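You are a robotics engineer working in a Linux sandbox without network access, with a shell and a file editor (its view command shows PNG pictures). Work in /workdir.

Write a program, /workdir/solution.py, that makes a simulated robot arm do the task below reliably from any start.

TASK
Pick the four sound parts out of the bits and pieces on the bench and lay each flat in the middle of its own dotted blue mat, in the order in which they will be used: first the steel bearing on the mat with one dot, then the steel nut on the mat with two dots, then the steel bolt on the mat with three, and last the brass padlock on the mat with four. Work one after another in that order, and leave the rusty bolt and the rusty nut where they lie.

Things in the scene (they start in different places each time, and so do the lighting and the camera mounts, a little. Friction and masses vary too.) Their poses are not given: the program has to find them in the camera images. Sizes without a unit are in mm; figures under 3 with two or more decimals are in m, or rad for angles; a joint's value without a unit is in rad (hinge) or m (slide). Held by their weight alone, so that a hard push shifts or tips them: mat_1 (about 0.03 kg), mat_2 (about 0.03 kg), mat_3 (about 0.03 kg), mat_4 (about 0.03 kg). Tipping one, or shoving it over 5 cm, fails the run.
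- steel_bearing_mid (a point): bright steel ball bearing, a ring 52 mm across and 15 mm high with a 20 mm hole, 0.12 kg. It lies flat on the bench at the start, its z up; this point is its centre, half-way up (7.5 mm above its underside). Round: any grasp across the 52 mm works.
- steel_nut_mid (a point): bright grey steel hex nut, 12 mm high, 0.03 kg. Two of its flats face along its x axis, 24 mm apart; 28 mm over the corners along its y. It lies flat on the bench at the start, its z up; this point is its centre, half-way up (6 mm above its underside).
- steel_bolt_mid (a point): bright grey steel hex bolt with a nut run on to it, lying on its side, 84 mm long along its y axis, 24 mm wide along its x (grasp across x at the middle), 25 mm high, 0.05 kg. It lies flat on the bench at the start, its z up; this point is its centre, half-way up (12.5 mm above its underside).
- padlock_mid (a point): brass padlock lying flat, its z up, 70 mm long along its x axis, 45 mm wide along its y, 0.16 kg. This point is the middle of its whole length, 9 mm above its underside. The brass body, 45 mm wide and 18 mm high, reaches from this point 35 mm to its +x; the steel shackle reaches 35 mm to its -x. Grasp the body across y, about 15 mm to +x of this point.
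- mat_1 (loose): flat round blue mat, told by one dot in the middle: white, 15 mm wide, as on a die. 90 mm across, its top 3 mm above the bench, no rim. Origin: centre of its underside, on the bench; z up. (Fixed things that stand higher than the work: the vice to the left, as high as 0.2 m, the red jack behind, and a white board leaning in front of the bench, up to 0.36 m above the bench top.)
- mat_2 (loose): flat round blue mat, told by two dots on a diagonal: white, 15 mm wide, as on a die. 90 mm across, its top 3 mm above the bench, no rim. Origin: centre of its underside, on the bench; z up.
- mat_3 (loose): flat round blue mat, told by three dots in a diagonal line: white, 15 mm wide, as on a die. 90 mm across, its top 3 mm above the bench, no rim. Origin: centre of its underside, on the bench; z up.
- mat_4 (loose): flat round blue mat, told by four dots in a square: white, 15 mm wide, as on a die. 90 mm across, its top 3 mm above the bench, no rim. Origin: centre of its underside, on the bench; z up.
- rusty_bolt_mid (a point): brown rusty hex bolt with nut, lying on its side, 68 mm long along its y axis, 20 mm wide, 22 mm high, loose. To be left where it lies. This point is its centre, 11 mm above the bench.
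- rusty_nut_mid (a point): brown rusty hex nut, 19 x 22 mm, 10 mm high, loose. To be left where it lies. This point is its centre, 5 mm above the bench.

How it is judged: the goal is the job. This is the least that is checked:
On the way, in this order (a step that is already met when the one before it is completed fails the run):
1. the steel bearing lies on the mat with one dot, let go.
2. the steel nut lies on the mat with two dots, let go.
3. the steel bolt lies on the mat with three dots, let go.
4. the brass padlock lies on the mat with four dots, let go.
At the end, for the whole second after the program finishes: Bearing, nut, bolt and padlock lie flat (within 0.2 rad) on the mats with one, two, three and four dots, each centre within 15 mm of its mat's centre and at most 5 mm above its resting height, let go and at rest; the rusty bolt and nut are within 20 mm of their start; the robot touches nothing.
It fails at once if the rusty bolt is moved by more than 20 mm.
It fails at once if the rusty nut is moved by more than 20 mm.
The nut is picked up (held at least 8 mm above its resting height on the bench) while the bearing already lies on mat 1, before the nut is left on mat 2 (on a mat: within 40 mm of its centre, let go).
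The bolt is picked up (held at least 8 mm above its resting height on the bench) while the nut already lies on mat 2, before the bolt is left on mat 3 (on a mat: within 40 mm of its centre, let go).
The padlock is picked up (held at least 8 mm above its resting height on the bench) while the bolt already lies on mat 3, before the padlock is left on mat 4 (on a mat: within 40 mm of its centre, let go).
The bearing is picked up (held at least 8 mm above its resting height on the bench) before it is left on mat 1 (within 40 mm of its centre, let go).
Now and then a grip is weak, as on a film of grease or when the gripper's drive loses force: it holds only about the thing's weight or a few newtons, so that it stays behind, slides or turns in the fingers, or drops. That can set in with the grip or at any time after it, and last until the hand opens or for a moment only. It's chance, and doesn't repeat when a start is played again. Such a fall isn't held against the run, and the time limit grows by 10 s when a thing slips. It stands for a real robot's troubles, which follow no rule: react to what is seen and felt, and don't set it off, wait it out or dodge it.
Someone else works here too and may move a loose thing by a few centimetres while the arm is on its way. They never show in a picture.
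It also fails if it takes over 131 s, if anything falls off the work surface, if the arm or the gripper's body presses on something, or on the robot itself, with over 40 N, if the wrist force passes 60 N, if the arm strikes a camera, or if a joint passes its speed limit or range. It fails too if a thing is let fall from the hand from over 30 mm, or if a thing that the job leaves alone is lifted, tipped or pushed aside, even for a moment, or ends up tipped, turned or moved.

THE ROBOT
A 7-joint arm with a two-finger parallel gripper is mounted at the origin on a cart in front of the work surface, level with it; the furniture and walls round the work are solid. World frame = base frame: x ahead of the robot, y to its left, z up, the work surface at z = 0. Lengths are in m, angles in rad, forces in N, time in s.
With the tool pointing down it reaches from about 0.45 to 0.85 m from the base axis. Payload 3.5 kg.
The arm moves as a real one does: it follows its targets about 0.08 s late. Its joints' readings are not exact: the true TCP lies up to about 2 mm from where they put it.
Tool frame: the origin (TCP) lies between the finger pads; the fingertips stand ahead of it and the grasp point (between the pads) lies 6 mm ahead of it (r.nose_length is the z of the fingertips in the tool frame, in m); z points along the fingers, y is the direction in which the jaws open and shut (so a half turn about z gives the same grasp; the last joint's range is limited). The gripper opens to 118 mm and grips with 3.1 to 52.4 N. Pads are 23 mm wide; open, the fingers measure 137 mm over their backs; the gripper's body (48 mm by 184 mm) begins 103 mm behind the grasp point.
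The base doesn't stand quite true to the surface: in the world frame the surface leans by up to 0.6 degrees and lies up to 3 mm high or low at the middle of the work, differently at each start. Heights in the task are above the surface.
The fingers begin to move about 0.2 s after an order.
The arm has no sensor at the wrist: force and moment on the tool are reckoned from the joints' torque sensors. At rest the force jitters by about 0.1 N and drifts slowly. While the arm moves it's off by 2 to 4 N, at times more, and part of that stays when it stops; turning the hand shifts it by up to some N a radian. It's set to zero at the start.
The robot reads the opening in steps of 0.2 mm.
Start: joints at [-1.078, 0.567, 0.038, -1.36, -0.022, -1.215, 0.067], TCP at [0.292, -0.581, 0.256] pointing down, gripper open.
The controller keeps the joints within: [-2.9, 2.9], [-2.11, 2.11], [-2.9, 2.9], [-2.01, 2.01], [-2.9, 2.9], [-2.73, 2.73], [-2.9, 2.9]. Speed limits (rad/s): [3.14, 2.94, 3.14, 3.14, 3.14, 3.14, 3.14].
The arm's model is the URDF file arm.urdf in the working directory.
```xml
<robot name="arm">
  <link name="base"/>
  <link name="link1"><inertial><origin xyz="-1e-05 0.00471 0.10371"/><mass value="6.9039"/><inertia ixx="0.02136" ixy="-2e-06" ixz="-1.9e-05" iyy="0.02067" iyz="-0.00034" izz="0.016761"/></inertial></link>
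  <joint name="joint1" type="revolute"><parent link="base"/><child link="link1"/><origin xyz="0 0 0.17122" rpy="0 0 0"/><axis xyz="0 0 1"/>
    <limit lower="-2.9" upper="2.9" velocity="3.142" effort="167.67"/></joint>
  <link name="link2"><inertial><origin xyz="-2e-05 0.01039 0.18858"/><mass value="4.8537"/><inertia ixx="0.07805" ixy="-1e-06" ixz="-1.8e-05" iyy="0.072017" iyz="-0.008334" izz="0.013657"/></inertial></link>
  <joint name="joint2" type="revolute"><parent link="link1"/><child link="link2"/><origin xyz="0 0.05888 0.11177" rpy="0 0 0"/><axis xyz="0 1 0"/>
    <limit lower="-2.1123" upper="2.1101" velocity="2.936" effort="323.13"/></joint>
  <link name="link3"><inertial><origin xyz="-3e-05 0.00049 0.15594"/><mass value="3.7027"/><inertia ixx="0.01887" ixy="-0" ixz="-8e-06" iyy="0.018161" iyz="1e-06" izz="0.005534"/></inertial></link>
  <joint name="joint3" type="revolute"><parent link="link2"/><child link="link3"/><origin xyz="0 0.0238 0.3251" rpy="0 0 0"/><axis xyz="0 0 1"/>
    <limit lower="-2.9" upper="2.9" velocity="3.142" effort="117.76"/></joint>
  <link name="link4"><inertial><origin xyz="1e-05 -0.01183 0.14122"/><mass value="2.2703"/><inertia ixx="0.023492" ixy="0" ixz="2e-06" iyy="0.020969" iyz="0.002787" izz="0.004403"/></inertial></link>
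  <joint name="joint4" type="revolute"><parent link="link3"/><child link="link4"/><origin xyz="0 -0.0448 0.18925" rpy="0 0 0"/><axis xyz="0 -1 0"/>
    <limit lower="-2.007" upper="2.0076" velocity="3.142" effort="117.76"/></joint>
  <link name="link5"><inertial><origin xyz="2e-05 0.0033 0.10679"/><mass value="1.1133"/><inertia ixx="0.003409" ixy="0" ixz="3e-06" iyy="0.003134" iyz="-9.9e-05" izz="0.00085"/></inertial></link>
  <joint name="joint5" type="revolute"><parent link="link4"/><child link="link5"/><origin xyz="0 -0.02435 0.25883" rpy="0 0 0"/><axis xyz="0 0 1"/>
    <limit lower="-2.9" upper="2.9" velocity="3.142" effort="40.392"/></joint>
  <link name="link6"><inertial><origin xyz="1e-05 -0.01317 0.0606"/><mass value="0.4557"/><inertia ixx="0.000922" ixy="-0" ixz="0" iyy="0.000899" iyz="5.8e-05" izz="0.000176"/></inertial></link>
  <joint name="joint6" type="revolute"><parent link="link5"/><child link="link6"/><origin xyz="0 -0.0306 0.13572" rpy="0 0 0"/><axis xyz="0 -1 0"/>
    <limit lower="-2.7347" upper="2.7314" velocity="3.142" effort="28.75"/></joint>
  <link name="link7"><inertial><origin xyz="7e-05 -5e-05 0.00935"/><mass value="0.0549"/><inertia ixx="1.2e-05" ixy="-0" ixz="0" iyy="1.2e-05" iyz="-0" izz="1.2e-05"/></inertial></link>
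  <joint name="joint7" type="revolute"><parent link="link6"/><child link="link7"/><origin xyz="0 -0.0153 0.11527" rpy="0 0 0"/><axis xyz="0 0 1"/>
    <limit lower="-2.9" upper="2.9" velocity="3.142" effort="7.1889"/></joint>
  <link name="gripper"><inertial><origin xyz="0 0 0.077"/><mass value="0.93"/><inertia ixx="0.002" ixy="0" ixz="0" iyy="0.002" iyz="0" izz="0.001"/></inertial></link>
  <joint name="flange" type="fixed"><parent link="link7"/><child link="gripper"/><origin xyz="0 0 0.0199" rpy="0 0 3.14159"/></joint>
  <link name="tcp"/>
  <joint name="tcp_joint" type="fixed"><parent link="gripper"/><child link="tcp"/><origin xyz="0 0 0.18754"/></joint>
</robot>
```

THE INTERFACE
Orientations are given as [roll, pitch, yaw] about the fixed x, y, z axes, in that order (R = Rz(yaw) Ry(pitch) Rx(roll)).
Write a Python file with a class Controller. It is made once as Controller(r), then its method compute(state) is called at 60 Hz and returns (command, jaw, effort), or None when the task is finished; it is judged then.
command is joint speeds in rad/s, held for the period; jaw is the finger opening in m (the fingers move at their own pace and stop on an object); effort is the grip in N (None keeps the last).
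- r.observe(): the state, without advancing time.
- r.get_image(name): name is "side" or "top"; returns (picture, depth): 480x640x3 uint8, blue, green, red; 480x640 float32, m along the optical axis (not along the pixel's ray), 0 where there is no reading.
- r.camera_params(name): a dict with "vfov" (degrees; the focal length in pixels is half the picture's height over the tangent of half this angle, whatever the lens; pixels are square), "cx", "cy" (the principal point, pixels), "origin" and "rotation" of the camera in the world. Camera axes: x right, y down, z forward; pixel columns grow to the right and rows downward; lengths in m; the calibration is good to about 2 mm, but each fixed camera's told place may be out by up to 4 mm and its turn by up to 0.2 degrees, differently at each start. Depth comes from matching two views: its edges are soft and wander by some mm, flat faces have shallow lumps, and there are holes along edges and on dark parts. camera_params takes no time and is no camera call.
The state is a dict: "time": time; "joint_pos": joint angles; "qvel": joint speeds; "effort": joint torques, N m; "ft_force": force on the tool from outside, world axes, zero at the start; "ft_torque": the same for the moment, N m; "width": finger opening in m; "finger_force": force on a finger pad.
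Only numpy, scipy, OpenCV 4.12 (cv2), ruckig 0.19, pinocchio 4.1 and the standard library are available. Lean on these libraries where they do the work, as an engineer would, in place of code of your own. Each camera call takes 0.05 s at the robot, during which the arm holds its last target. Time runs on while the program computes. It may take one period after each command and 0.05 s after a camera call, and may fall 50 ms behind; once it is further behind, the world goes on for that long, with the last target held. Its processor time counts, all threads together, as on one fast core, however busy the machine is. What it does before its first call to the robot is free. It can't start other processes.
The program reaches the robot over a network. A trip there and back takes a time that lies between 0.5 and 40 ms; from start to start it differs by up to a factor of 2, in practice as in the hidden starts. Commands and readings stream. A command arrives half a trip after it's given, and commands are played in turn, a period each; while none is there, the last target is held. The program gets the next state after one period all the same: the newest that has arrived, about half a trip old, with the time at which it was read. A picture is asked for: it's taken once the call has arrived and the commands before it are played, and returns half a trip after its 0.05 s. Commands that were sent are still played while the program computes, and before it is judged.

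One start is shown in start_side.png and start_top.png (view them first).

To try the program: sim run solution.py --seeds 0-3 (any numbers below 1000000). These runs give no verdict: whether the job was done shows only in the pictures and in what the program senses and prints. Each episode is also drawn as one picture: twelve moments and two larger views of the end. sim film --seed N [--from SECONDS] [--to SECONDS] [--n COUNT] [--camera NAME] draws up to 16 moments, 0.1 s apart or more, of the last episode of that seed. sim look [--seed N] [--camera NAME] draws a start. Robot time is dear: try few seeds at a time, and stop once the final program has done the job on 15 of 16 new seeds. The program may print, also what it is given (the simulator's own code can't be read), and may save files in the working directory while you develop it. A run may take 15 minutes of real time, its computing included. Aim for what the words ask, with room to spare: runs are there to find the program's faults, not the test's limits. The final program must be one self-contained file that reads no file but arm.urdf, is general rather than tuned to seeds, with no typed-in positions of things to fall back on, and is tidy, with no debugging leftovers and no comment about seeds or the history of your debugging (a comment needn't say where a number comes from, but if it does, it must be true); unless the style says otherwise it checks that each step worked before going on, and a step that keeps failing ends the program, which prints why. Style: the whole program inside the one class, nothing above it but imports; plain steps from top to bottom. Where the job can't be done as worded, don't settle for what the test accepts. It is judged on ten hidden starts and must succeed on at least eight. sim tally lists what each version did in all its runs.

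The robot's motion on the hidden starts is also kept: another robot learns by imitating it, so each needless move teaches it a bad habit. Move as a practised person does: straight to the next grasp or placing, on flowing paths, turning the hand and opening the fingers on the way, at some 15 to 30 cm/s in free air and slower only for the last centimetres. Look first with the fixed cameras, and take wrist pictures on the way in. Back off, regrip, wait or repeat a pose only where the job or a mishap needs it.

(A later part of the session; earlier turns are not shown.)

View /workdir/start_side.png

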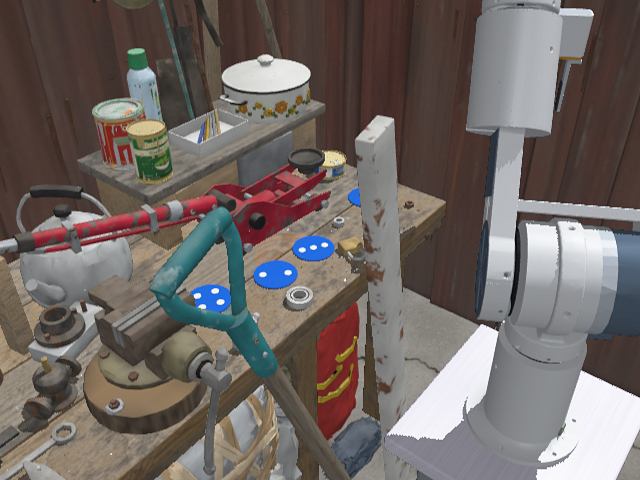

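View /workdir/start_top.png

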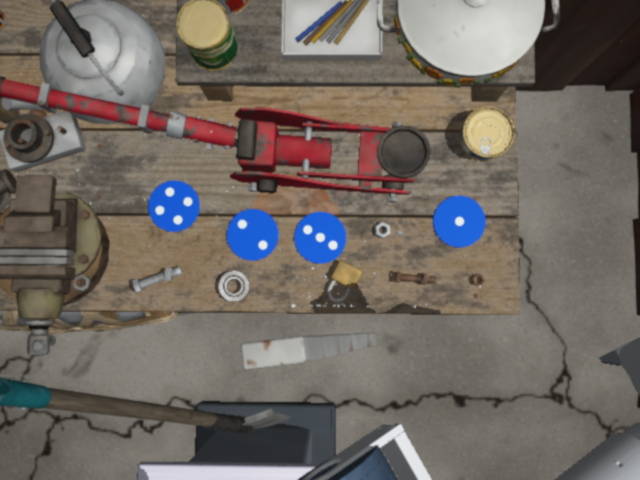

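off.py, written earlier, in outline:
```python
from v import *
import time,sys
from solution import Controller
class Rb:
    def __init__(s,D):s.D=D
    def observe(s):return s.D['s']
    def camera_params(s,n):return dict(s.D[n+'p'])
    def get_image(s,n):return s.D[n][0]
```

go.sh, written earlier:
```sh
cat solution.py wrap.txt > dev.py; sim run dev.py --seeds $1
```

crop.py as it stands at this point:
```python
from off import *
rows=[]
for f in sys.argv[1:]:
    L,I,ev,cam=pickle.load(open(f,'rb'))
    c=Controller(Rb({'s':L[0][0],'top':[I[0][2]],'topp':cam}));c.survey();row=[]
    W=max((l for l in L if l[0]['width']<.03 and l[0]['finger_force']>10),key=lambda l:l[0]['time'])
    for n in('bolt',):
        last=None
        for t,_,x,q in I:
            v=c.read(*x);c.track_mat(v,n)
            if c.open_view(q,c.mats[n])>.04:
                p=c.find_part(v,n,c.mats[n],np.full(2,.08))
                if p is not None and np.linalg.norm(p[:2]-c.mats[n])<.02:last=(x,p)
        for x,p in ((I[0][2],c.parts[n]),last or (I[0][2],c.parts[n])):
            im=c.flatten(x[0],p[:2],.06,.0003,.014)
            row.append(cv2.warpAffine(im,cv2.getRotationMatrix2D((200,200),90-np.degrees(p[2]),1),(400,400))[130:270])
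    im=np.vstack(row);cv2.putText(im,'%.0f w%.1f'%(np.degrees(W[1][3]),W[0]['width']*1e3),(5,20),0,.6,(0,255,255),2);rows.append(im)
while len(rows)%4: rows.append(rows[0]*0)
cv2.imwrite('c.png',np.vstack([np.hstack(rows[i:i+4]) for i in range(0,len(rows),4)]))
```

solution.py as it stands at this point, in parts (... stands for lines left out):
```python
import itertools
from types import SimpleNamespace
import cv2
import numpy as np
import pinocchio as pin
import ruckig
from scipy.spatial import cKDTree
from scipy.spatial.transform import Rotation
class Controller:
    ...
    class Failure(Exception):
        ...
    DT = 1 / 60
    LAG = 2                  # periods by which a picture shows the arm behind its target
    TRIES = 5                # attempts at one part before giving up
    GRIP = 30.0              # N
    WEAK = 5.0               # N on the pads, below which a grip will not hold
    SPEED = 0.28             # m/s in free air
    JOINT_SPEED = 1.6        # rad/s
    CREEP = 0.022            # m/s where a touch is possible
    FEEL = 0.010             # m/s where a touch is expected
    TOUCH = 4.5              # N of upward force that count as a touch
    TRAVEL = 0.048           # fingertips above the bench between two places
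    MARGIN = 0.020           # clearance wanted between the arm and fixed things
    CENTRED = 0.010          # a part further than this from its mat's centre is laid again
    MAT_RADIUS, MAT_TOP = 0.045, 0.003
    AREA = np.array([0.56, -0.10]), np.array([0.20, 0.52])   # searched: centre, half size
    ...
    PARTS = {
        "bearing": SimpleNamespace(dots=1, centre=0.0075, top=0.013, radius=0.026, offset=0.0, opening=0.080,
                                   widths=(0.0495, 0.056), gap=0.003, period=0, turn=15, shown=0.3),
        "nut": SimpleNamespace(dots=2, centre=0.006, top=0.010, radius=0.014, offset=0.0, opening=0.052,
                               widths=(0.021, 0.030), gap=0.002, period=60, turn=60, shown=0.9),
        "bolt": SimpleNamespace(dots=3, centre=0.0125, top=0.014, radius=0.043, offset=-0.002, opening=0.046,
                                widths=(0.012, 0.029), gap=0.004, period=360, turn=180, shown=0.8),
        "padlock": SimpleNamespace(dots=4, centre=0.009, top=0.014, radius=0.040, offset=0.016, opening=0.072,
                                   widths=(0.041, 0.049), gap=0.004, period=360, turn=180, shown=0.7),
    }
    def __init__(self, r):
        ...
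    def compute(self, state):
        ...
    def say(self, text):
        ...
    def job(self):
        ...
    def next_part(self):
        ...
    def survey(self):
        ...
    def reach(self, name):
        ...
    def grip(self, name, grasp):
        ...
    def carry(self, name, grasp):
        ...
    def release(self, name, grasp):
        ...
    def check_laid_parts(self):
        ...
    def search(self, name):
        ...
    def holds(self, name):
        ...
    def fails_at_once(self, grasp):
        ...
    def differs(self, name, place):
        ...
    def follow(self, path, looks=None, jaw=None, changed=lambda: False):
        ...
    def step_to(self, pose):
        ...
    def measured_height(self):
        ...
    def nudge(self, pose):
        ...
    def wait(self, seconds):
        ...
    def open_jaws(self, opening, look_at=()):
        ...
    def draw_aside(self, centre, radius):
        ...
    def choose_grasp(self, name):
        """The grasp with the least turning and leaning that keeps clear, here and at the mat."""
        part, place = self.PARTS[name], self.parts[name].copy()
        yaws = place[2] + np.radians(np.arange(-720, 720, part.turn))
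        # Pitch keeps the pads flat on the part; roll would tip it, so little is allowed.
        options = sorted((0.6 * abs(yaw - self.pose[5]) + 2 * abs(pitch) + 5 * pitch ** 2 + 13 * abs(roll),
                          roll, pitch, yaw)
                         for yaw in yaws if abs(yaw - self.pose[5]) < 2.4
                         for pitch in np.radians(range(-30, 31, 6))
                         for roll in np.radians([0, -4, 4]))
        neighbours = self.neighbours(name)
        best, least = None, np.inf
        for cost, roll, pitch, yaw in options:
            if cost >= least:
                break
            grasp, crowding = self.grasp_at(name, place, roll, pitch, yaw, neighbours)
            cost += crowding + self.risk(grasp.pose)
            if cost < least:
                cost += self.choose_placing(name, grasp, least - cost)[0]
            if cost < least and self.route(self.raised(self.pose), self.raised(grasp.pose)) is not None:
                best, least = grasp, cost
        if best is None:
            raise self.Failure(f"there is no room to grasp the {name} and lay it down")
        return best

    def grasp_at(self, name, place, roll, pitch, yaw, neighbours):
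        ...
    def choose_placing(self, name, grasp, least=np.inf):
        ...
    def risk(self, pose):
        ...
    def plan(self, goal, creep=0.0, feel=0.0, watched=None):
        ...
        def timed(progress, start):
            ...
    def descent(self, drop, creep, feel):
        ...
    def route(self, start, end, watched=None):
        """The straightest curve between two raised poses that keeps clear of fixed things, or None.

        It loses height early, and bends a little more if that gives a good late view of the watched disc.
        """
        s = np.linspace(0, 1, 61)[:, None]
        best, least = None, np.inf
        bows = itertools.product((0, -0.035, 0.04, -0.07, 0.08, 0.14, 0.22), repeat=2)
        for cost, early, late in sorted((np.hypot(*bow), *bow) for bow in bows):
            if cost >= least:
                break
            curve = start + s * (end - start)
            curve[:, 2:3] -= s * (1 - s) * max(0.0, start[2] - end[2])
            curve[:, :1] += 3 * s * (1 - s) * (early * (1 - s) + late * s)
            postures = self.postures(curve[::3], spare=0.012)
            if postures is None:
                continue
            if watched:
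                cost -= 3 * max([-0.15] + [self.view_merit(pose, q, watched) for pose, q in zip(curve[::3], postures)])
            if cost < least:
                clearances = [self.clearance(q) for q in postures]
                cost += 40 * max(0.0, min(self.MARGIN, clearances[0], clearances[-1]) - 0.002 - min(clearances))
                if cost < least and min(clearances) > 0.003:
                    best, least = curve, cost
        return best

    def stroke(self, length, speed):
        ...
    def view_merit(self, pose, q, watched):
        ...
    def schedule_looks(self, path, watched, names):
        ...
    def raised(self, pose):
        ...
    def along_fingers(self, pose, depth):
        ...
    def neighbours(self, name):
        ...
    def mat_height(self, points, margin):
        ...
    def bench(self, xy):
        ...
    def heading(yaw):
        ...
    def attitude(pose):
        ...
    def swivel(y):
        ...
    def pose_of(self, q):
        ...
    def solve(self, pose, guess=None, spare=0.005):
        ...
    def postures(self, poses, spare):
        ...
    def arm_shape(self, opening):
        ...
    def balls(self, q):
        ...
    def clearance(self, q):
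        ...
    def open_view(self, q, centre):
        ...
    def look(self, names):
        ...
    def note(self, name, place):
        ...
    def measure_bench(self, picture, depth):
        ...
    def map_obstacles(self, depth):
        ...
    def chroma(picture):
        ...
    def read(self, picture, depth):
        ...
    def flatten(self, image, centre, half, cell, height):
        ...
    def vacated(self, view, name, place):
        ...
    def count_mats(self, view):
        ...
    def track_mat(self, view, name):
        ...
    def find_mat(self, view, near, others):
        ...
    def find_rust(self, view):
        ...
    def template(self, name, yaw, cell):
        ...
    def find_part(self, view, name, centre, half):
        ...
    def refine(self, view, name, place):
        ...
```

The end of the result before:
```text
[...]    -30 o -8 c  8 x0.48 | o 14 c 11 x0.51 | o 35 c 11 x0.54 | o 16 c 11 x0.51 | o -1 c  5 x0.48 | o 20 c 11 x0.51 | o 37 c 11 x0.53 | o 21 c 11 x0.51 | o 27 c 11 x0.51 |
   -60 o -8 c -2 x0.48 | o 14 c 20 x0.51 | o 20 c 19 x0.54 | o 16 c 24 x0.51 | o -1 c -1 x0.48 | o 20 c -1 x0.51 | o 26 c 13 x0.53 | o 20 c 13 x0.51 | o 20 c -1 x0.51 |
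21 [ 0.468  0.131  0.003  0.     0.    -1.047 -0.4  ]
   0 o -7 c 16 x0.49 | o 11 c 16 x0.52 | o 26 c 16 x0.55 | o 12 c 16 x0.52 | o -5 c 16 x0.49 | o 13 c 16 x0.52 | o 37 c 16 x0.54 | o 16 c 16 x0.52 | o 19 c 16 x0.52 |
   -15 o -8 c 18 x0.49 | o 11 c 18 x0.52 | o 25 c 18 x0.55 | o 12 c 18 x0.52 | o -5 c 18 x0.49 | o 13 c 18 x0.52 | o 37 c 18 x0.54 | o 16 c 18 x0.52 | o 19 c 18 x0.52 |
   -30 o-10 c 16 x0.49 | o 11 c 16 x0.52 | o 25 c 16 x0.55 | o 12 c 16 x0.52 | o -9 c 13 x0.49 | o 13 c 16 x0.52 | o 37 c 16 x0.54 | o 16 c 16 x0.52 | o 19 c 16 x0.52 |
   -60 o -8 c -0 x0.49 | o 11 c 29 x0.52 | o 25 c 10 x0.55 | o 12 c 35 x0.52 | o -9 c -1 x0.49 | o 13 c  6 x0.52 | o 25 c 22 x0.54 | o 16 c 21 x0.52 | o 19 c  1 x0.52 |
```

```bash
cd /workdir; python3 - <<'E'
s=open('solution.py').read()
def rep(a,b,n=1):
    global s
    assert s.count(a)==n,(a,s.count(a))
    s=s.replace(a,b)
rep('''        bows = itertools.product((0, -0.035, 0.04, -0.07, 0.08, 0.14, 0.22), repeat=2)
        for cost, early, late in sorted((np.hypot(*bow), *bow) for bow in bows):
''','''        # A curve bows along x: early, late, and at the very last.
        shapes = 3 * s * (1 - s) * np.hstack([1 - s, s, 1.8 * s ** 3])
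        sizes = (0, -0.035, 0.04, -0.07, 0.08, 0.14, 0.22)
        bows = list(itertools.product(sizes, sizes, [0]))
        if watched:
            bows += itertools.product((0, 0.08, 0.14), [0], (0.1, 0.16, 0.22))
        for cost, bow in sorted((np.linalg.norm(bow), bow) for bow in bows):
''')
rep("curve[:, :1] += 3 * s * (1 - s) * (early * (1 - s) + late * s)","curve[:, 0] += shapes @ bow")
rep('''        options = sorted((0.6 * abs(yaw - self.pose[5]) + 2 * abs(pitch) + 5 * pitch ** 2 + 13 * abs(roll),
                          roll, pitch, yaw)''','''        # The hand's body hides least and has most room when it lies along y.
        options = sorted((0.6 * abs(yaw - self.pose[5]) + abs(np.sin(yaw))
                          + 2 * abs(pitch) + 5 * pitch ** 2 + 13 * abs(roll), roll, pitch, yaw)''')
rep("cost -= 3 * max(","cost -= 4 * max(")
open('solution.py','w').write(s)
E
python3 off.py v | sed 's/np.int64//g' >o.txt;  grep -e bearing -e nut o.txt| cut -c1-130; grep -o "cpu.*" o.txt | sort | tail -4; mv L/* L0/;  sh go.sh 2-3 | grep -v -e "is laid" -e drawn;  sh go.sh 8-9 | grep -v -e "is laid" -e drawn;  sh go.sh 13-16 | grep -v -e "is laid" -e drawn
```

```text
    bearing  [ 0.544 -0.245  0.001] [0. 0. 0.] 3.5s cl 54 v 0.5 ['0.17:45'] | turn 0 2.2s cl 41 v 0.5 cpu 0.01 0.05
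    nut      [0.466 0.004 0.002] [ 0.  0. -8.] 2.8s cl 38 v 0.6 ['0.09:29'] | turn 15 3.2s cl 38 v 0.7 cpu 0.02 0.08
    bearing  [ 0.471 -0.304  0.002] [0. 0. 0.] 3.2s cl 1000 v 0.6 ['0.16:60'] | turn 0 2.8s cl 41 v 0.7 cpu 0.01 0.02
    nut      [ 0.474 -0.195  0.001] [  0.   0. -10.] 2.8s cl 41 v 0.7 ['0.15:42'] | turn 0 3.0s cl 41 v 0.6 cpu 0.02 0.04
    bearing  [0.452 0.118 0.002] [0. 0. 0.] 4.7s cl 22 v 0.7 ['0.11:39'] | turn 0 2.4s cl 22 v 0.6 cpu 0.03 0.11
    nut      [ 0.458 -0.307  0.001] [ 0.  0. 30.] 3.2s cl 32 v 0.8 ['0.13:40'] | turn 0 2.5s cl 39 v 0.7 cpu 0.05 0.07
    bearing  [0.454 0.004 0.005] [0. 6. 0.] 4.1s cl 24 v 0.8 ['0.21:49'] | turn 0 2.4s cl 27 v 0.6 cpu 0.02 0.09
    nut      [ 0.459 -0.181  0.003] [ 0.  0. -2.] 2.5s cl 27 v 0.7 ['0.08:44'] | turn 0 2.6s cl 36 v 0.6 cpu 0.02 0.03
    bearing  [ 0.451 -0.002  0.005] [0. 6. 0.] 4.2s cl 50 v 0.7 ['0.08:9'] | turn 0 2.1s cl 39 v 0.5 cpu 0.02 0.13
    nut      [ 0.463 -0.184  0.001] [  0.   0. -12.] 2.7s cl 39 v 0.7 ['0.14:43'] | turn 0 2.1s cl 29 v 0.4 cpu 0.02 0.04
    bearing  [ 0.455 -0.412  0.004] [0. 0. 0.] 3.0s cl 1000 v 0.8 ['0.15:54'] | turn 0 2.8s cl 44 v 0.7 cpu 0.01 0.02
    nut      [ 0.458 -0.     0.003] [  0.   6. -27.] 2.7s cl 33 v 1.2 ['0.08:38'] | turn 0 2.3s cl 33 v 0.6 cpu 0.02 0.08
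    bearing  [0.461 0.122 0.003] [  0.   0. -15.] 4.7s cl 21 v 0.7 ['0.11:40'] | turn 0 2.7s cl 21 v 0.7 cpu 0.07 0.16
    nut      [ 0.455 -0.311  0.002] [ 0.  0. 30.] 2.8s cl 30 v 1.4 ['0.16:43'] | turn 0 2.3s cl 62 v 0.8 cpu 0.04 0.06
    bearing  [ 0.454 -0.424 -0.002] [0. 0. 0.] 3.0s cl 1000 v 0.9 ['0.16:59'] | turn 0 2.2s cl 30 v 0.4 cpu 0.01 0.02
    nut      [0.463 0.13  0.003] [ 0.  0. 24.] 4.1s cl 20 v 0.6 ['0.12:35'] | turn 0 2.2s cl 19 v 0.7 cpu 0.06 0.14
    bearing  [0.447 0.003 0.003] [0. 6. 0.] 4.2s cl 53 v 0.7 ['0.08:10'] | turn 0 3.2s cl 24 v 0.7 cpu 0.02 0.13
    nut      [0.447 0.123 0.001] [ 0.  0. 19.] 4.1s cl 17 v 0.6 ['0.11:41'] | turn 0 2.3s cl 17 v 0.7 cpu 0.05 0.14
    bearing  [ 0.467 -0.185  0.003] [0. 0. 0.] 3.6s cl 52 v 0.7 ['0.17:55'] | turn 0 2.4s cl 48 v 0.7 cpu 0.02 0.04
    nut      [ 0.452 -0.413  0.   ] [  0.   0. -29.] 3.5s cl 48 v 0.7 ['0.18:33'] | turn 0 2.8s cl 25 v 0.7 cpu 0.01 0.06
    bearing  [0.456 0.13  0.003] [  0.   0. -60.] 4.8s cl 12 v 0.7 ['0.11:30'] | turn -30 3.6s cl 24 v 0.7 cpu 0.12 0.27
    nut      [ 0.466 -0.002  0.002] [  0.   0. -15.] 3.6s cl 22 v 0.8 ['0.09:41'] | turn 0 2.4s cl 31 v 0.7 cpu 0.02 0.12
    bearing  [ 0.458 -0.414  0.005] [0. 0. 0.] 3.0s cl 1000 v 0.8 ['0.16:60'] | turn 0 2.2s cl 37 v 0.5 cpu 0.01 0.02
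    nut      [0.472 0.123 0.002] [ 0.  0. -1.] 4.0s cl 17 v 0.7 ['0.10:31'] | turn 0 2.4s cl 17 v 0.6 cpu 0.03 0.13
    bearing  [0.456 0.133 0.001] [  0.   0. -60.] 4.8s cl 19 v 0.7 ['0.11:31'] | turn -15 3.6s cl 17 v 0.7 cpu 0.17 0.30
    nut      [ 0.461 -0.297  0.002] [  0.   0. -48.] 2.6s cl 19 v 1.0 [] | turn 0 2.8s cl 33 v 0.7 cpu 0.02 0.12
    bearing  [ 0.464 -0.309  0.003] [0. 0. 0.] 3.2s cl 1000 v 0.6 ['0.15:52'] | turn 0 2.2s cl 23 v 0.8 cpu 0.01 0.02
    nut      [0.455 0.006 0.004] [  0.   6. -27.] 3.6s cl 23 v 0.6 ['0.08:33'] | turn -15 2.4s cl 21 v 0.6 cpu 0.03 0.10
    bearing  [ 0.543 -0.242  0.004] [0. 0. 0.] 3.5s cl 49 v 0.5 ['0.17:54'] | turn 0 2.2s cl 49 v 0.6 cpu 0.02 0.04
    nut      [ 0.466 -0.183  0.002] [  0.   0. -10.] 2.5s cl 49 v 0.4 ['0.09:46'] | turn 0 2.9s cl 38 v 0.6 cpu 0.02 0.04
    bearing  [ 0.46  -0.002  0.005] [0. 6. 0.] 4.3s cl 40 v 0.6 ['0.10:52'] | turn 0 2.1s cl 24 v 0.5 cpu 0.02 0.13
    nut      [ 0.543 -0.239  0.   ] [  0.   0. -24.] 2.9s cl 24 v 0.7 ['0.15:39'] | turn 0 3.0s cl 23 v 0.6 cpu 0.03 0.04
    bearing  [ 0.454 -0.182  0.002] [0. 0. 0.] 3.5s cl 41 v 0.7 ['0.17:56'] | turn 0 2.6s cl 21 v 0.7 cpu 0.02 0.03
    nut      [0.463 0.122 0.003] [  0.   0. -51.] 4.0s cl 21 v 0.8 ['0.11:33'] | turn 0 2.8s cl 20 v 0.7 cpu 0.07 0.13
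    bearing  [ 0.451 -0.413  0.001] [0. 0. 0.] 3.0s cl 1000 v 0.8 ['0.16:55'] | turn 0 2.8s cl 31 v 0.7 cpu 0.01 0.02
    nut      [0.459 0.131 0.004] [ 4.  0. -3.] 3.1s cl 17 v 0.6 ['0.10:41'] | turn 0 2.2s cl 17 v 0.7 cpu 0.04 0.12
    bearing  [ 0.463 -0.312  0.005] [0. 0. 0.] 3.2s cl 1000 v 0.6 ['0.16:59'] | turn 0 3.3s cl 44 v 0.7 cpu 0.02 0.03
    nut      [ 0.457 -0.191  0.003] [  0.   0. -25.] 3.3s cl 47 v 0.6 ['0.16:45'] | turn 0 2.2s cl 19 v 0.5 cpu 0.03 0.05
    bearing  [ 0.451 -0.419  0.001] [0. 0. 0.] 3.0s cl 1000 v 0.8 ['0.16:54'] | turn 0 3.7s cl 27 v 0.6 cpu 0.02 0.03
    nut      [ 0.543 -0.237  0.001] [  0.   0. -16.] 3.4s cl 18 v 0.6 ['0.16:45'] | turn 15 2.3s cl 26 v 0.6 cpu 0.04 0.06
    bearing  [ 0.457 -0.009  0.003] [0. 6. 0.] 4.1s cl 25 v 0.7 ['0.20:45'] | turn 0 2.1s cl 34 v 0.5 cpu 0.02 0.10
    nut      [ 0.46  -0.2    0.003] [ 0.  0. 22.] 2.8s cl 24 v 1.0 ['0.12:42'] | turn 0 3.0s cl 24 v 0.7 cpu 0.02 0.04
    bearing  [0.468 0.131 0.003] [  0.   0. -60.] 4.8s cl 21 v 0.6 ['0.12:29'] | turn 0 2.4s cl 33 v 0.6 cpu 0.21 0.37
    nut      [ 0.557 -0.241  0.002] [  0.   0. -49.] 2.9s cl 21 v 0.7 ['0.12:44'] | turn 0 3.0s cl 21 v 0.6 cpu 0.08 0.10
    bearing  [ 0.459 -0.311  0.003] [0. 0. 0.] 3.2s cl 1000 v 0.6 ['0.16:61'] | turn 0 3.3s cl 43 v 0.7 cpu 0.02 0.03
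    nut      [0.459 0.005 0.003] [  0.   6. -31.] 2.7s cl 29 v 0.5 ['0.12:45'] | turn 0 2.1s cl 29 v 0.5 cpu 0.03 0.05
    bearing  [ 0.458 -0.192  0.003] [0. 0. 0.] 3.5s cl 45 v 0.7 ['0.16:57'] | turn 0 2.1s cl 42 v 0.4 cpu 0.02 0.03
    nut      [0.465 0.003 0.001] [  0.   0. -10.] 2.8s cl 42 v 0.7 ['0.09:40'] | turn 0 2.4s cl 47 v 0.6 cpu 0.03 0.14
cpu 0.21 0.37
cpu 0.27 0.30
cpu 0.27 0.33
cpu 0.47 0.76
seed 2: ran (29.52 s, 0.66 s of it while the program computed)
  peaks (forces smoothed over 0.04 s; joint_speed as a share of its limit): {'wrist_N': 14.97, 'joint_speed': 0.41}; upsets: ['steel_bearing was moved 19 mm at 1.7 s']
  printed:
      1.7 s     [dbg] bearing [ 0.544 -0.245  0.   ] -> [ 0.561 -0.255  0.   ] hand [ 0.457 -0.361  0.069]
      1.7 s  the bearing has been moved: aiming anew
     10.0 s  the bearing is seen 1.2 mm from its mat's centre
     17.3 s  the nut is seen 1.4 mm from its mat's centre
     23.4 s  the bolt is seen 9.6 mm from its mat's centre
     23.4 s     [dbg] bolt [0.588 0.1   3.516] -> [0.589 0.109 3.532] hand [0.475 0.126 0.009]
     28.1 s  the padlock is seen 5.9 mm from its mat's centre
     28.1 s     [dbg] padlock [ 0.556 -0.026 -0.365] -> [ 0.56  -0.031  5.907] hand [0.521 0.121 0.078]
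     28.1 s  all four parts are seen in the middle of their mats
    L/805676554.pk bias [-3.9  4.4] plane [0.0051 0.009  0.0004] 1.7 c 79.9 w80 | 4.3 t 10.4 w80 | 7.1 a 0.0 w51 | 9.9 a 0.0 w52 | 13.7 a 0.0 w24 | 17.2 a 0.0 w46 | 20.6 a 0.0 w23 | 23.4 a 0.0 w72 | 26.3 a 0.0 w45 | 28.1 a 0.0 w63
seed 3: ran (31.97 s, 0.94 s of it while the program computed)
  peaks (forces smoothed over 0.04 s; joint_speed as a share of its limit): {'wrist_N': 21.34, 'joint_speed': 0.5}; upsets: ['steel_bearing was moved 25 mm at 2.4 s']
  printed:
      3.2 s     [dbg] bearing [0.452 0.118 0.   ] -> [0.439 0.138 0.   ] hand [0.511 0.055 0.048]
      3.2 s  the bearing has been moved: aiming anew
     10.5 s  the bearing is seen 4.3 mm from its mat's centre
     10.5 s     [dbg] bearing [ 0.548 -0.026 -0.262] -> [ 0.551 -0.029  0.   ] hand [ 0.49  -0.206  0.046]
     21.2 s  the nut is seen 1.7 mm from its mat's centre
     25.8 s  the bolt is seen 2.0 mm from its mat's centre
     30.6 s  the padlock is seen 0.4 mm from its mat's centre
     30.6 s  all four parts are seen in the middle of their mats
    L/623277104.pk bias [ 1.7 -3.8] plane [ 0.0119 -0.0002 -0.0012] 3.2 c 58.6 w80 | 5.8 t 8.8 w80 | 8.9 a 0.0 w51 | 12.1 a 0.0 w52 | 15.1 a 0.0 w24 | 18.7 a 0.0 w46 | 22.3 a 0.0 w23 | 25.8 a 0.0 w72 | 28.9 a 0.0 w45 | 30.6 a 0.0 w63
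2 run
seed 8: ran (33.98 s, 0.88 s of it while the program computed)
  peaks (forces smoothed over 0.04 s; joint_speed as a share of its limit): {'wrist_N': 20.57, 'joint_speed': 0.51}; upsets: ['steel_bearing was moved 16 mm at 3.2 s']
  printed:
      3.5 s     [dbg] bearing [0.456 0.13  0.   ] -> [0.465 0.143 0.   ] hand [0.517 0.064 0.049]
      3.5 s  the bearing has been moved: aiming anew
     12.5 s  the bearing is seen 0.3 mm from its mat's centre
     20.6 s  the nut is seen 0.3 mm from its mat's centre
     27.9 s  the bolt is seen 3.2 mm from its mat's centre
     32.6 s  the padlock is seen 0.2 mm from its mat's centre
     32.6 s  all four parts are seen in the middle of their mats
    L/362515544.pk bias [0.2 0.4] plane [-0.0006 -0.0018 -0.0003] 3.5 c 58.7 w80 | 5.9 t 9.7 w80 | 10.2 a 0.0 w51 | 14.0 a 0.0 w52 | 16.8 a 0.0 w24 | 20.6 a 0.0 w46 | 24.4 a 0.0 w23 | 27.9 a 0.0 w72 | 30.9 a 0.0 w45 | 32.6 a 0.0 w63
seed 9: ran (35.26 s, 1.37 s of it while the program computed)
  peaks (forces smoothed over 0.04 s; joint_speed as a share of its limit): {'wrist_N': 15.26, 'joint_speed': 0.46}; upsets: ['steel_bearing was moved 22 mm at 1.2 s']
  printed:
      1.2 s     [dbg] bearing [ 0.458 -0.414  0.   ] -> [ 0.44  -0.425  0.   ] hand [ 0.375 -0.497  0.097]
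      1.2 s  the bearing has been moved: aiming anew
      9.3 s  the bearing is seen 2.6 mm from its mat's centre
     20.4 s  the bolt is seen 13.5 mm from its mat's centre
     20.4 s     [dbg] bolt [ 0.542 -0.144  4.187] -> [ 0.552 -0.153  4.152] hand [ 0.55  -0.133  0.042]
     27.2 s  the bolt is seen 6.0 mm from its mat's centre
     27.2 s     [dbg] bolt [ 0.542 -0.144  4.152] -> [ 0.547 -0.146  4.174] hand [ 0.533 -0.012  0.046]
     30.6 s  the nut is seen 0.6 mm from its mat's centre
     33.8 s  the padlock is seen 4.2 mm from its mat's centre
     33.8 s     [dbg] padlock [0.587 0.113 0.337] -> [0.583 0.114 0.301] hand [ 0.518 -0.141  0.078]
     33.8 s  all four parts are seen in the middle of their mats
    L/344155859.pk bias [4.2 4.3] plane [-0.0045 -0.0042 -0.0018] 1.2 c 103.7 w80 | 3.9 t 8.2 w80 | 6.7 a 0.0 w51 | 10.9 a 0.0 w52 | 13.6 t 2.6 w23 | 17.1 a 0.0 w46 | 19.6 a 0.0 w22 | 20.4 c 36.3 w42 | 23.2 a 0.0 w46 | 25.5 a 0.0 w25 | 28.8 a 0.0 w72 | 31.6 a 0.0 w45 | 33.8 a 0.0 w63
2 run
seed 13: ran (30.77 s, 0.78 s of it while the program computed)
  peaks (forces smoothed over 0.04 s; joint_speed as a share of its limit): {'wrist_N': 17.89, 'joint_speed': 0.48}; upsets: ['steel_bearing was moved 32 mm at 1.1 s']
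  printed:
      1.5 s     [dbg] bearing [ 0.464 -0.309  0.   ] -> [ 0.447 -0.336  0.   ] hand [ 0.398 -0.414  0.076]
      1.5 s  the bearing has been moved: aiming anew
      9.2 s  the bearing is seen 3.5 mm from its mat's centre
     17.4 s  the nut is seen 2.1 mm from its mat's centre
     24.7 s  the bolt is seen 2.3 mm from its mat's centre
     29.3 s  the padlock is seen 0.8 mm from its mat's centre
     29.3 s  all four parts are seen in the middle of their mats
    L/441044175.pk bias [3.9 0.4] plane [-0.0018  0.0021 -0.0001] 1.5 c 85.2 w80 | 4.1 t 9.9 w80 | 6.9 a 0.0 w51 | 10.7 a 0.0 w52 | 13.6 a 0.0 w24 | 17.4 a 0.0 w46 | 21.6 a 0.0 w23 | 24.7 a 0.0 w72 | 27.6 a 0.0 w45 | 29.3 a 0.0 w63
seed 14: ran (28.1 s, 0.38 s of it while the program computed)
  peaks (forces smoothed over 0.04 s; joint_speed as a share of its limit): {'wrist_N': 15.38, 'joint_speed': 0.5}
  printed:
     12.6 s  the bearing is seen 4.9 mm from its mat's centre
     12.6 s     [dbg] bearing [ 0.537 -0.13   0.   ] -> [ 0.537 -0.125  0.   ] hand [0.568 0.116 0.004]
     20.2 s  the nut is seen 6.2 mm from its mat's centre
     20.2 s     [dbg] nut [0.568 0.116 0.865] -> [0.567 0.123 0.911] hand [ 0.507 -0.176  0.048]
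     22.2 s  the bolt is seen 1.2 mm from its mat's centre
     26.6 s  the padlock is seen 1.1 mm from its mat's centre
     26.6 s  all four parts are seen in the middle of their mats
    L/506074480.pk bias [0.3 4.9] plane [ 0.0006 -0.0033 -0.0006] 4.0 t 9.4 w80 | 6.7 a 0.0 w51 | 9.2 a 0.0 w52 | 12.6 a 0.0 w24 | 15.9 a 0.0 w46 | 18.8 a 0.0 w23 | 22.2 a 0.0 w72 | 24.9 a 0.0 w45 | 26.6 a 0.0 w63
seed 15: ran (30.12 s, 0.55 s of it while the program computed)
  peaks (forces smoothed over 0.04 s; joint_speed as a share of its limit): {'wrist_N': 14.06, 'joint_speed': 0.5}
  printed:
      9.0 s  the bearing is seen 3.6 mm from its mat's centre
      9.0 s     [dbg] bearing [ 0.547 -0.034  0.   ] -> [ 0.548 -0.03   0.   ] hand [ 0.548 -0.102  0.045]
     17.4 s  the nut is seen 0.8 mm from its mat's centre
     27.0 s  the bolt is seen 3.9 mm from its mat's centre
     28.7 s  the padlock is seen 1.6 mm from its mat's centre
     28.7 s  all four parts are seen in the middle of their mats
    L/319370345.pk bias [2.6 3.1] plane [ 0.0001  0.0104 -0.0027] 5.2 t 7.3 w80 | 7.9 a 0.0 w51 | 10.8 a 0.0 w52 | 14.3 a 0.0 w24 | 17.4 a 0.0 w46 | 20.4 t 4.3 w23 | 23.9 a 0.0 w72 | 27.0 a 0.0 w45 | 28.7 a 0.0 w63
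seed 16: ran (29.52 s, 0.6 s of it while the program computed)
  peaks (forces smoothed over 0.04 s; joint_speed as a share of its limit): {'wrist_N': 17.52, 'joint_speed': 0.51}; upsets: ['steel_bearing was moved 20 mm at 1.2 s']
  printed:
      1.5 s     [dbg] bearing [ 0.463 -0.312  0.   ] -> [ 0.483 -0.316  0.   ] hand [ 0.394 -0.42   0.081]
      1.5 s  the bearing has been moved: aiming anew
     11.2 s  the bearing is seen 2.1 mm from its mat's centre
     15.3 s  the nut is seen 1.6 mm from its mat's centre
     21.8 s  the bolt is seen 1.9 mm from its mat's centre
     28.1 s  the padlock is seen 0.7 mm from its mat's centre
     28.1 s  all four parts are seen in the middle of their mats
    L/62302897.pk bias [ 0.4 -3.1] plane [-0.0004 -0.0087  0.0008] 1.5 c 87.4 w80 | 3.9 t 10.8 w80 | 7.9 a 0.0 w51 | 11.1 a 0.0 w52 | 13.8 a 0.0 w24 | 17.4 a 0.0 w46 | 19.9 a 0.0 w23 | 23.8 a 0.0 w72 | 26.4 a 0.0 w45 | 28.1 a 0.0 w63
4 run
```

```bash
cd /workdir; sed -i "s/'%.0f w%.1f'%(np.degrees(W\[1\]\[3\]),W\[0\]\['width'\]\*1e3)/'%s r%.0f p%.0f w%.1f'%(f[-12:-8],np.degrees(W[1][3]),np.degrees(W[1][4]),W[0]['width']*1e3)/" crop.py; python3 crop.py L/*.pk; python3 - <<'E'
from off import *
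for f,a,b in (('344155859',17.1,20.3),('805676554',20.3,21.5)):
    L,I,ev,cam=pickle.load(open(f'L/{f}.pk','rb'));c=Controller(Rb({'s':L[0][0]}));print()
    for st,p,j in L[::3]:
        if a<st['time']<b and p[2]<.03: print('%.2f'%st['time'],(p[:3]*1e3).round(1),(c.pose_of(st['joint_pos'])[:3]*1e3).round(1),np.degrees(p[3:6]).round(),'w%.1f ff%.0f'%(st['width']*1e3,st['finger_force']),st['ft_force'].round(1))
E
```

View /workdir/c.png

```text

17.20 [ 461.7 -185.7   10.2] [ 462.2 -185.7   10.5] [ 4. 24. 60.] w46.0 ff0 [-2.3  1.4 -0.6]
17.25 [ 461.7 -185.7   10.2] [ 462.2 -185.7   10.5] [ 4. 24. 60.] w46.0 ff0 [-2.4  1.4 -0.5]
17.30 [ 461.7 -185.7   10.2] [ 462.2 -185.7   10.5] [ 4. 24. 60.] w46.0 ff0 [-2.4  1.4 -0.5]
17.35 [ 461.7 -185.7   10.2] [ 462.2 -185.7   10.5] [ 4. 24. 60.] w43.4 ff0 [-2.4  1.3 -0.6]
17.40 [ 461.7 -185.7   10.2] [ 462.2 -185.7   10.5] [ 4. 24. 60.] w34.9 ff0 [-3.1  2.2  0.4]
17.45 [ 461.7 -185.7   10.2] [ 462.2 -185.7   10.5] [ 4. 24. 60.] w24.6 ff0 [-2.7  1.5  0. ]
17.50 [ 461.7 -185.7   10.2] [ 462.2 -185.7   10.5] [ 4. 24. 60.] w22.5 ff30 [-2.2  1.4  0.2]
17.55 [ 461.7 -185.7   10.2] [ 462.2 -185.7   10.5] [ 4. 24. 60.] w22.5 ff30 [-2.4  1.5  0.2]
17.60 [ 461.8 -185.6   10.4] [ 462.2 -185.7   10.5] [ 4. 24. 60.] w22.5 ff30 [-2.4  1.5  0.2]
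17.65 [ 462.  -185.2   11.4] [ 462.2 -185.7   10.5] [ 4. 24. 60.] w22.5 ff30 [-2.4  1.5  0.2]
17.70 [ 462.7 -184.4   13.8] [ 462.2 -185.7   10.5] [ 4. 24. 60.] w22.5 ff30 [-2.4  1.5  0.2]
17.75 [ 463.9 -183.    17.8] [ 462.2 -185.7   10.5] [ 4. 24. 60.] w22.5 ff30 [-2.5  1.5  0.1]
17.80 [ 465.4 -181.2   22.9] [ 461.9 -185.7   10.7] [ 4. 24. 60.] w22.5 ff30 [-1.7  1.9 -1.8]
17.85 [ 467.1 -179.2   28.7] [ 459.7 -185.8   13.2] [ 4. 24. 60.] w22.5 ff30 [-3.5  0.9 -3.7]
18.73 [ 546.8 -140.5   28. ] [ 548.1 -136.6   38.9] [ 4. 24. 60.] w22.5 ff30 [-2.4  2.6 -1.3]
18.77 [ 545.7 -141.8   24.2] [ 548.6 -137.3   36.7] [ 4. 24. 60.] w22.5 ff30 [-3.1  3.1 -0.2]
18.82 [ 545.1 -142.6   21.9] [ 550.9 -137.9   32.8] [ 4. 24. 60.] w22.5 ff30 [-1.7  2.  -0.4]
18.88 [ 544.7 -143.1   20.5] [ 550.8 -138.5   28.3] [ 4. 24. 60.] w22.5 ff30 [-2.5  2.1 -0.7]
18.93 [ 544.4 -143.4   19.4] [ 548.9 -139.3   24.4] [ 4. 24. 60.] w22.5 ff30 [-3.4  1.9 -0.8]
18.98 [ 544.  -143.8   18.3] [ 547.3 -140.1   21.9] [ 4. 24. 60.] w22.5 ff30 [-2.4  2.  -1. ]
19.02 [ 543.7 -144.2   17.2] [ 546.5 -140.8   20.4] [ 4. 24. 60.] w22.5 ff30 [-2.5  1.5 -0.9]
19.07 [ 543.4 -144.6   16.2] [ 546.1 -141.6   19.4] [ 4. 24. 60.] w22.5 ff30 [-2.2  1.4 -1.2]
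19.12 [ 543.2 -144.9   15.3] [ 545.6 -142.6   18.6] [ 4. 24. 60.] w22.5 ff30 [-2.   1.6 -0.9]
19.18 [ 542.9 -145.1   14.6] [ 545.  -143.5   17.6] [ 4. 24. 60.] w22.5 ff30 [-1.7  2.  -1. ]
19.23 [ 542.8 -145.3   14. ] [ 544.5 -144.1   16.6] [ 4. 24. 60.] w22.5 ff30 [-1.5  2.  -1.2]
19.27 [ 542.7 -145.5   13.5] [ 544.  -144.6   15.6] [ 4. 24. 60.] w22.5 ff30 [-1.2  1.9 -1.7]
19.32 [ 542.6 -145.6   13.2] [ 543.6 -144.9   14.9] [ 4. 24. 60.] w22.5 ff30 [-1.3  2.1 -1.7]
19.38 [ 542.5 -145.7   13. ] [ 543.4 -145.2   14.3] [ 4. 24. 60.] w22.5 ff30 [-1.2  2.3 -1.9]
19.43 [ 542.5 -145.7   12.9] [ 543.2 -145.4   13.9] [ 4. 24. 60.] w22.5 ff30 [-1.4  2.2 -1.8]
19.48 [ 542.5 -145.7   12.9] [ 543.1 -145.5   13.6] [ 4. 24. 60.] w22.5 ff30 [-1.5  2.2 -1.3]
19.52 [ 542.5 -145.7   12.9] [ 543.  -145.5   13.5] [ 4. 24. 60.] w22.5 ff30 [-1.5  2.  -1.3]
19.57 [ 542.5 -145.7   12.9] [ 543.  -145.6   13.5] [ 4. 24. 60.] w22.5 ff30 [-1.5  2.  -1.3]
19.70 [ 542.5 -145.7   12.9] [ 543.  -145.6   13.5] [ 4. 24. 60.] w22.5 ff30 [-1.5  2.1 -1.3]
19.75 [ 542.5 -145.7   12.9] [ 543.  -145.6   13.5] [ 4. 24. 60.] w22.5 ff30 [-1.5  2.1 -1.2]
19.80 [ 542.5 -145.7   12.9] [ 543.  -145.6   13.5] [ 4. 24. 60.] w22.5 ff30 [-1.5  2.  -1.2]
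19.85 [ 542.5 -145.7   12.9] [ 543.  -145.6   13.5] [ 4. 24. 60.] w25.3 ff0 [-1.5  2.  -0.8]
19.90 [ 542.5 -145.7   12.9] [ 543.  -145.6   13.5] [ 4. 24. 60.] w33.6 ff0 [-1.5  2.  -1. ]
20.04 [ 542.5 -145.7   13.1] [ 543.  -145.6   13.5] [ 4. 24. 60.] w41.5 ff0 [-1.5  2.1 -1. ]
20.09 [ 542.7 -145.4   13.8] [ 543.  -145.6   13.5] [ 4. 24. 60.] w41.9 ff0 [-1.6  2.  -0.9]
20.14 [ 543.3 -144.7   15.8] [ 543.  -145.6   13.5] [ 4. 24. 60.] w41.9 ff0 [-1.4  2.1 -1.1]
20.19 [ 544.4 -143.5   19.4] [ 543.  -145.6   13.5] [ 4. 24. 60.] w42.0 ff0 [-1.6  2.  -1. ]
20.24 [ 545.8 -141.8   24.3] [ 542.9 -145.6   13.5] [ 4. 24. 60.] w42.0 ff0 [-0.9  2.1 -1.4]
20.29 [ 547.4 -139.8   29.8] [ 541.1 -145.6   14.5] [ 4. 24. 60.] w42.0 ff0 [-1.3  1.7 -2.1]

20.33 [589.1 101.1  11.8] [590.3 100.8  13.6] [ 4.  0. 21.] w23.0 ff30 [-0.5  0.7 -0.6]
20.38 [589.1 101.1  11.7] [590.1 101.   13.1] [ 4.  0. 21.] w23.0 ff30 [-0.4  0.9 -0.9]
20.43 [589.1 101.1  11.7] [590.  101.3  12.7] [ 4.  0. 21.] w23.0 ff30 [-0.3  0.8 -0.7]
20.48 [589.1 101.1  11.7] [589.9 101.4  12.5] [ 4.  0. 21.] w23.0 ff30 [-0.1  0.8 -0.7]
20.53 [589.1 101.1  11.7] [589.8 101.4  12.4] [ 4.  0. 21.] w23.0 ff30 [-0.1  0.6 -0.8]
20.58 [589.1 101.1  11.7] [589.8 101.5  12.4] [ 4.  0. 21.] w23.0 ff30 [-0.1  0.6 -0.8]
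20.72 [589.1 101.1  11.7] [589.7 101.5  12.4] [ 4.  0. 21.] w23.0 ff30 [-0.1  0.7 -0.8]
20.77 [589.1 101.1  11.7] [589.7 101.5  12.4] [ 4.  0. 21.] w23.0 ff30 [-0.1  0.6 -0.8]
20.82 [589.1 101.1  11.7] [589.7 101.5  12.4] [ 4.  0. 21.] w23.4 ff8 [-0.1  0.5 -0.8]
20.87 [589.1 101.1  11.7] [589.7 101.5  12.4] [ 4.  0. 21.] w29.4 ff0 [-0.1  0.5 -0.3]
20.98 [589.1 101.1  11.7] [589.7 101.5  12.4] [ 4.  0. 21.] w40.8 ff0 [-0.1  0.6 -0.3]
21.03 [589.1 101.1  12.2] [589.7 101.5  12.4] [ 4.  0. 21.] w41.5 ff0 [-0.1  0.7 -0.4]
21.08 [589.2 101.   13.6] [589.7 101.5  12.4] [ 4.  0. 21.] w41.9 ff0 [-0.1  0.8 -0.3]
21.13 [589.3 100.8  16.7] [589.7 101.5  12.4] [ 4.  0. 21.] w41.9 ff0 [-0.1  0.9 -0.6]
21.18 [589.4 100.5  21.3] [589.7 101.4  12.4] [ 4.  0. 21.] w42.0 ff0 [-0.3  1.  -0.5]
21.23 [589.5 100.1  26.9] [589.9 101.1  13. ] [ 4.  0. 21.] w42.0 ff0 [-0.1  1.2 -1.4]
```

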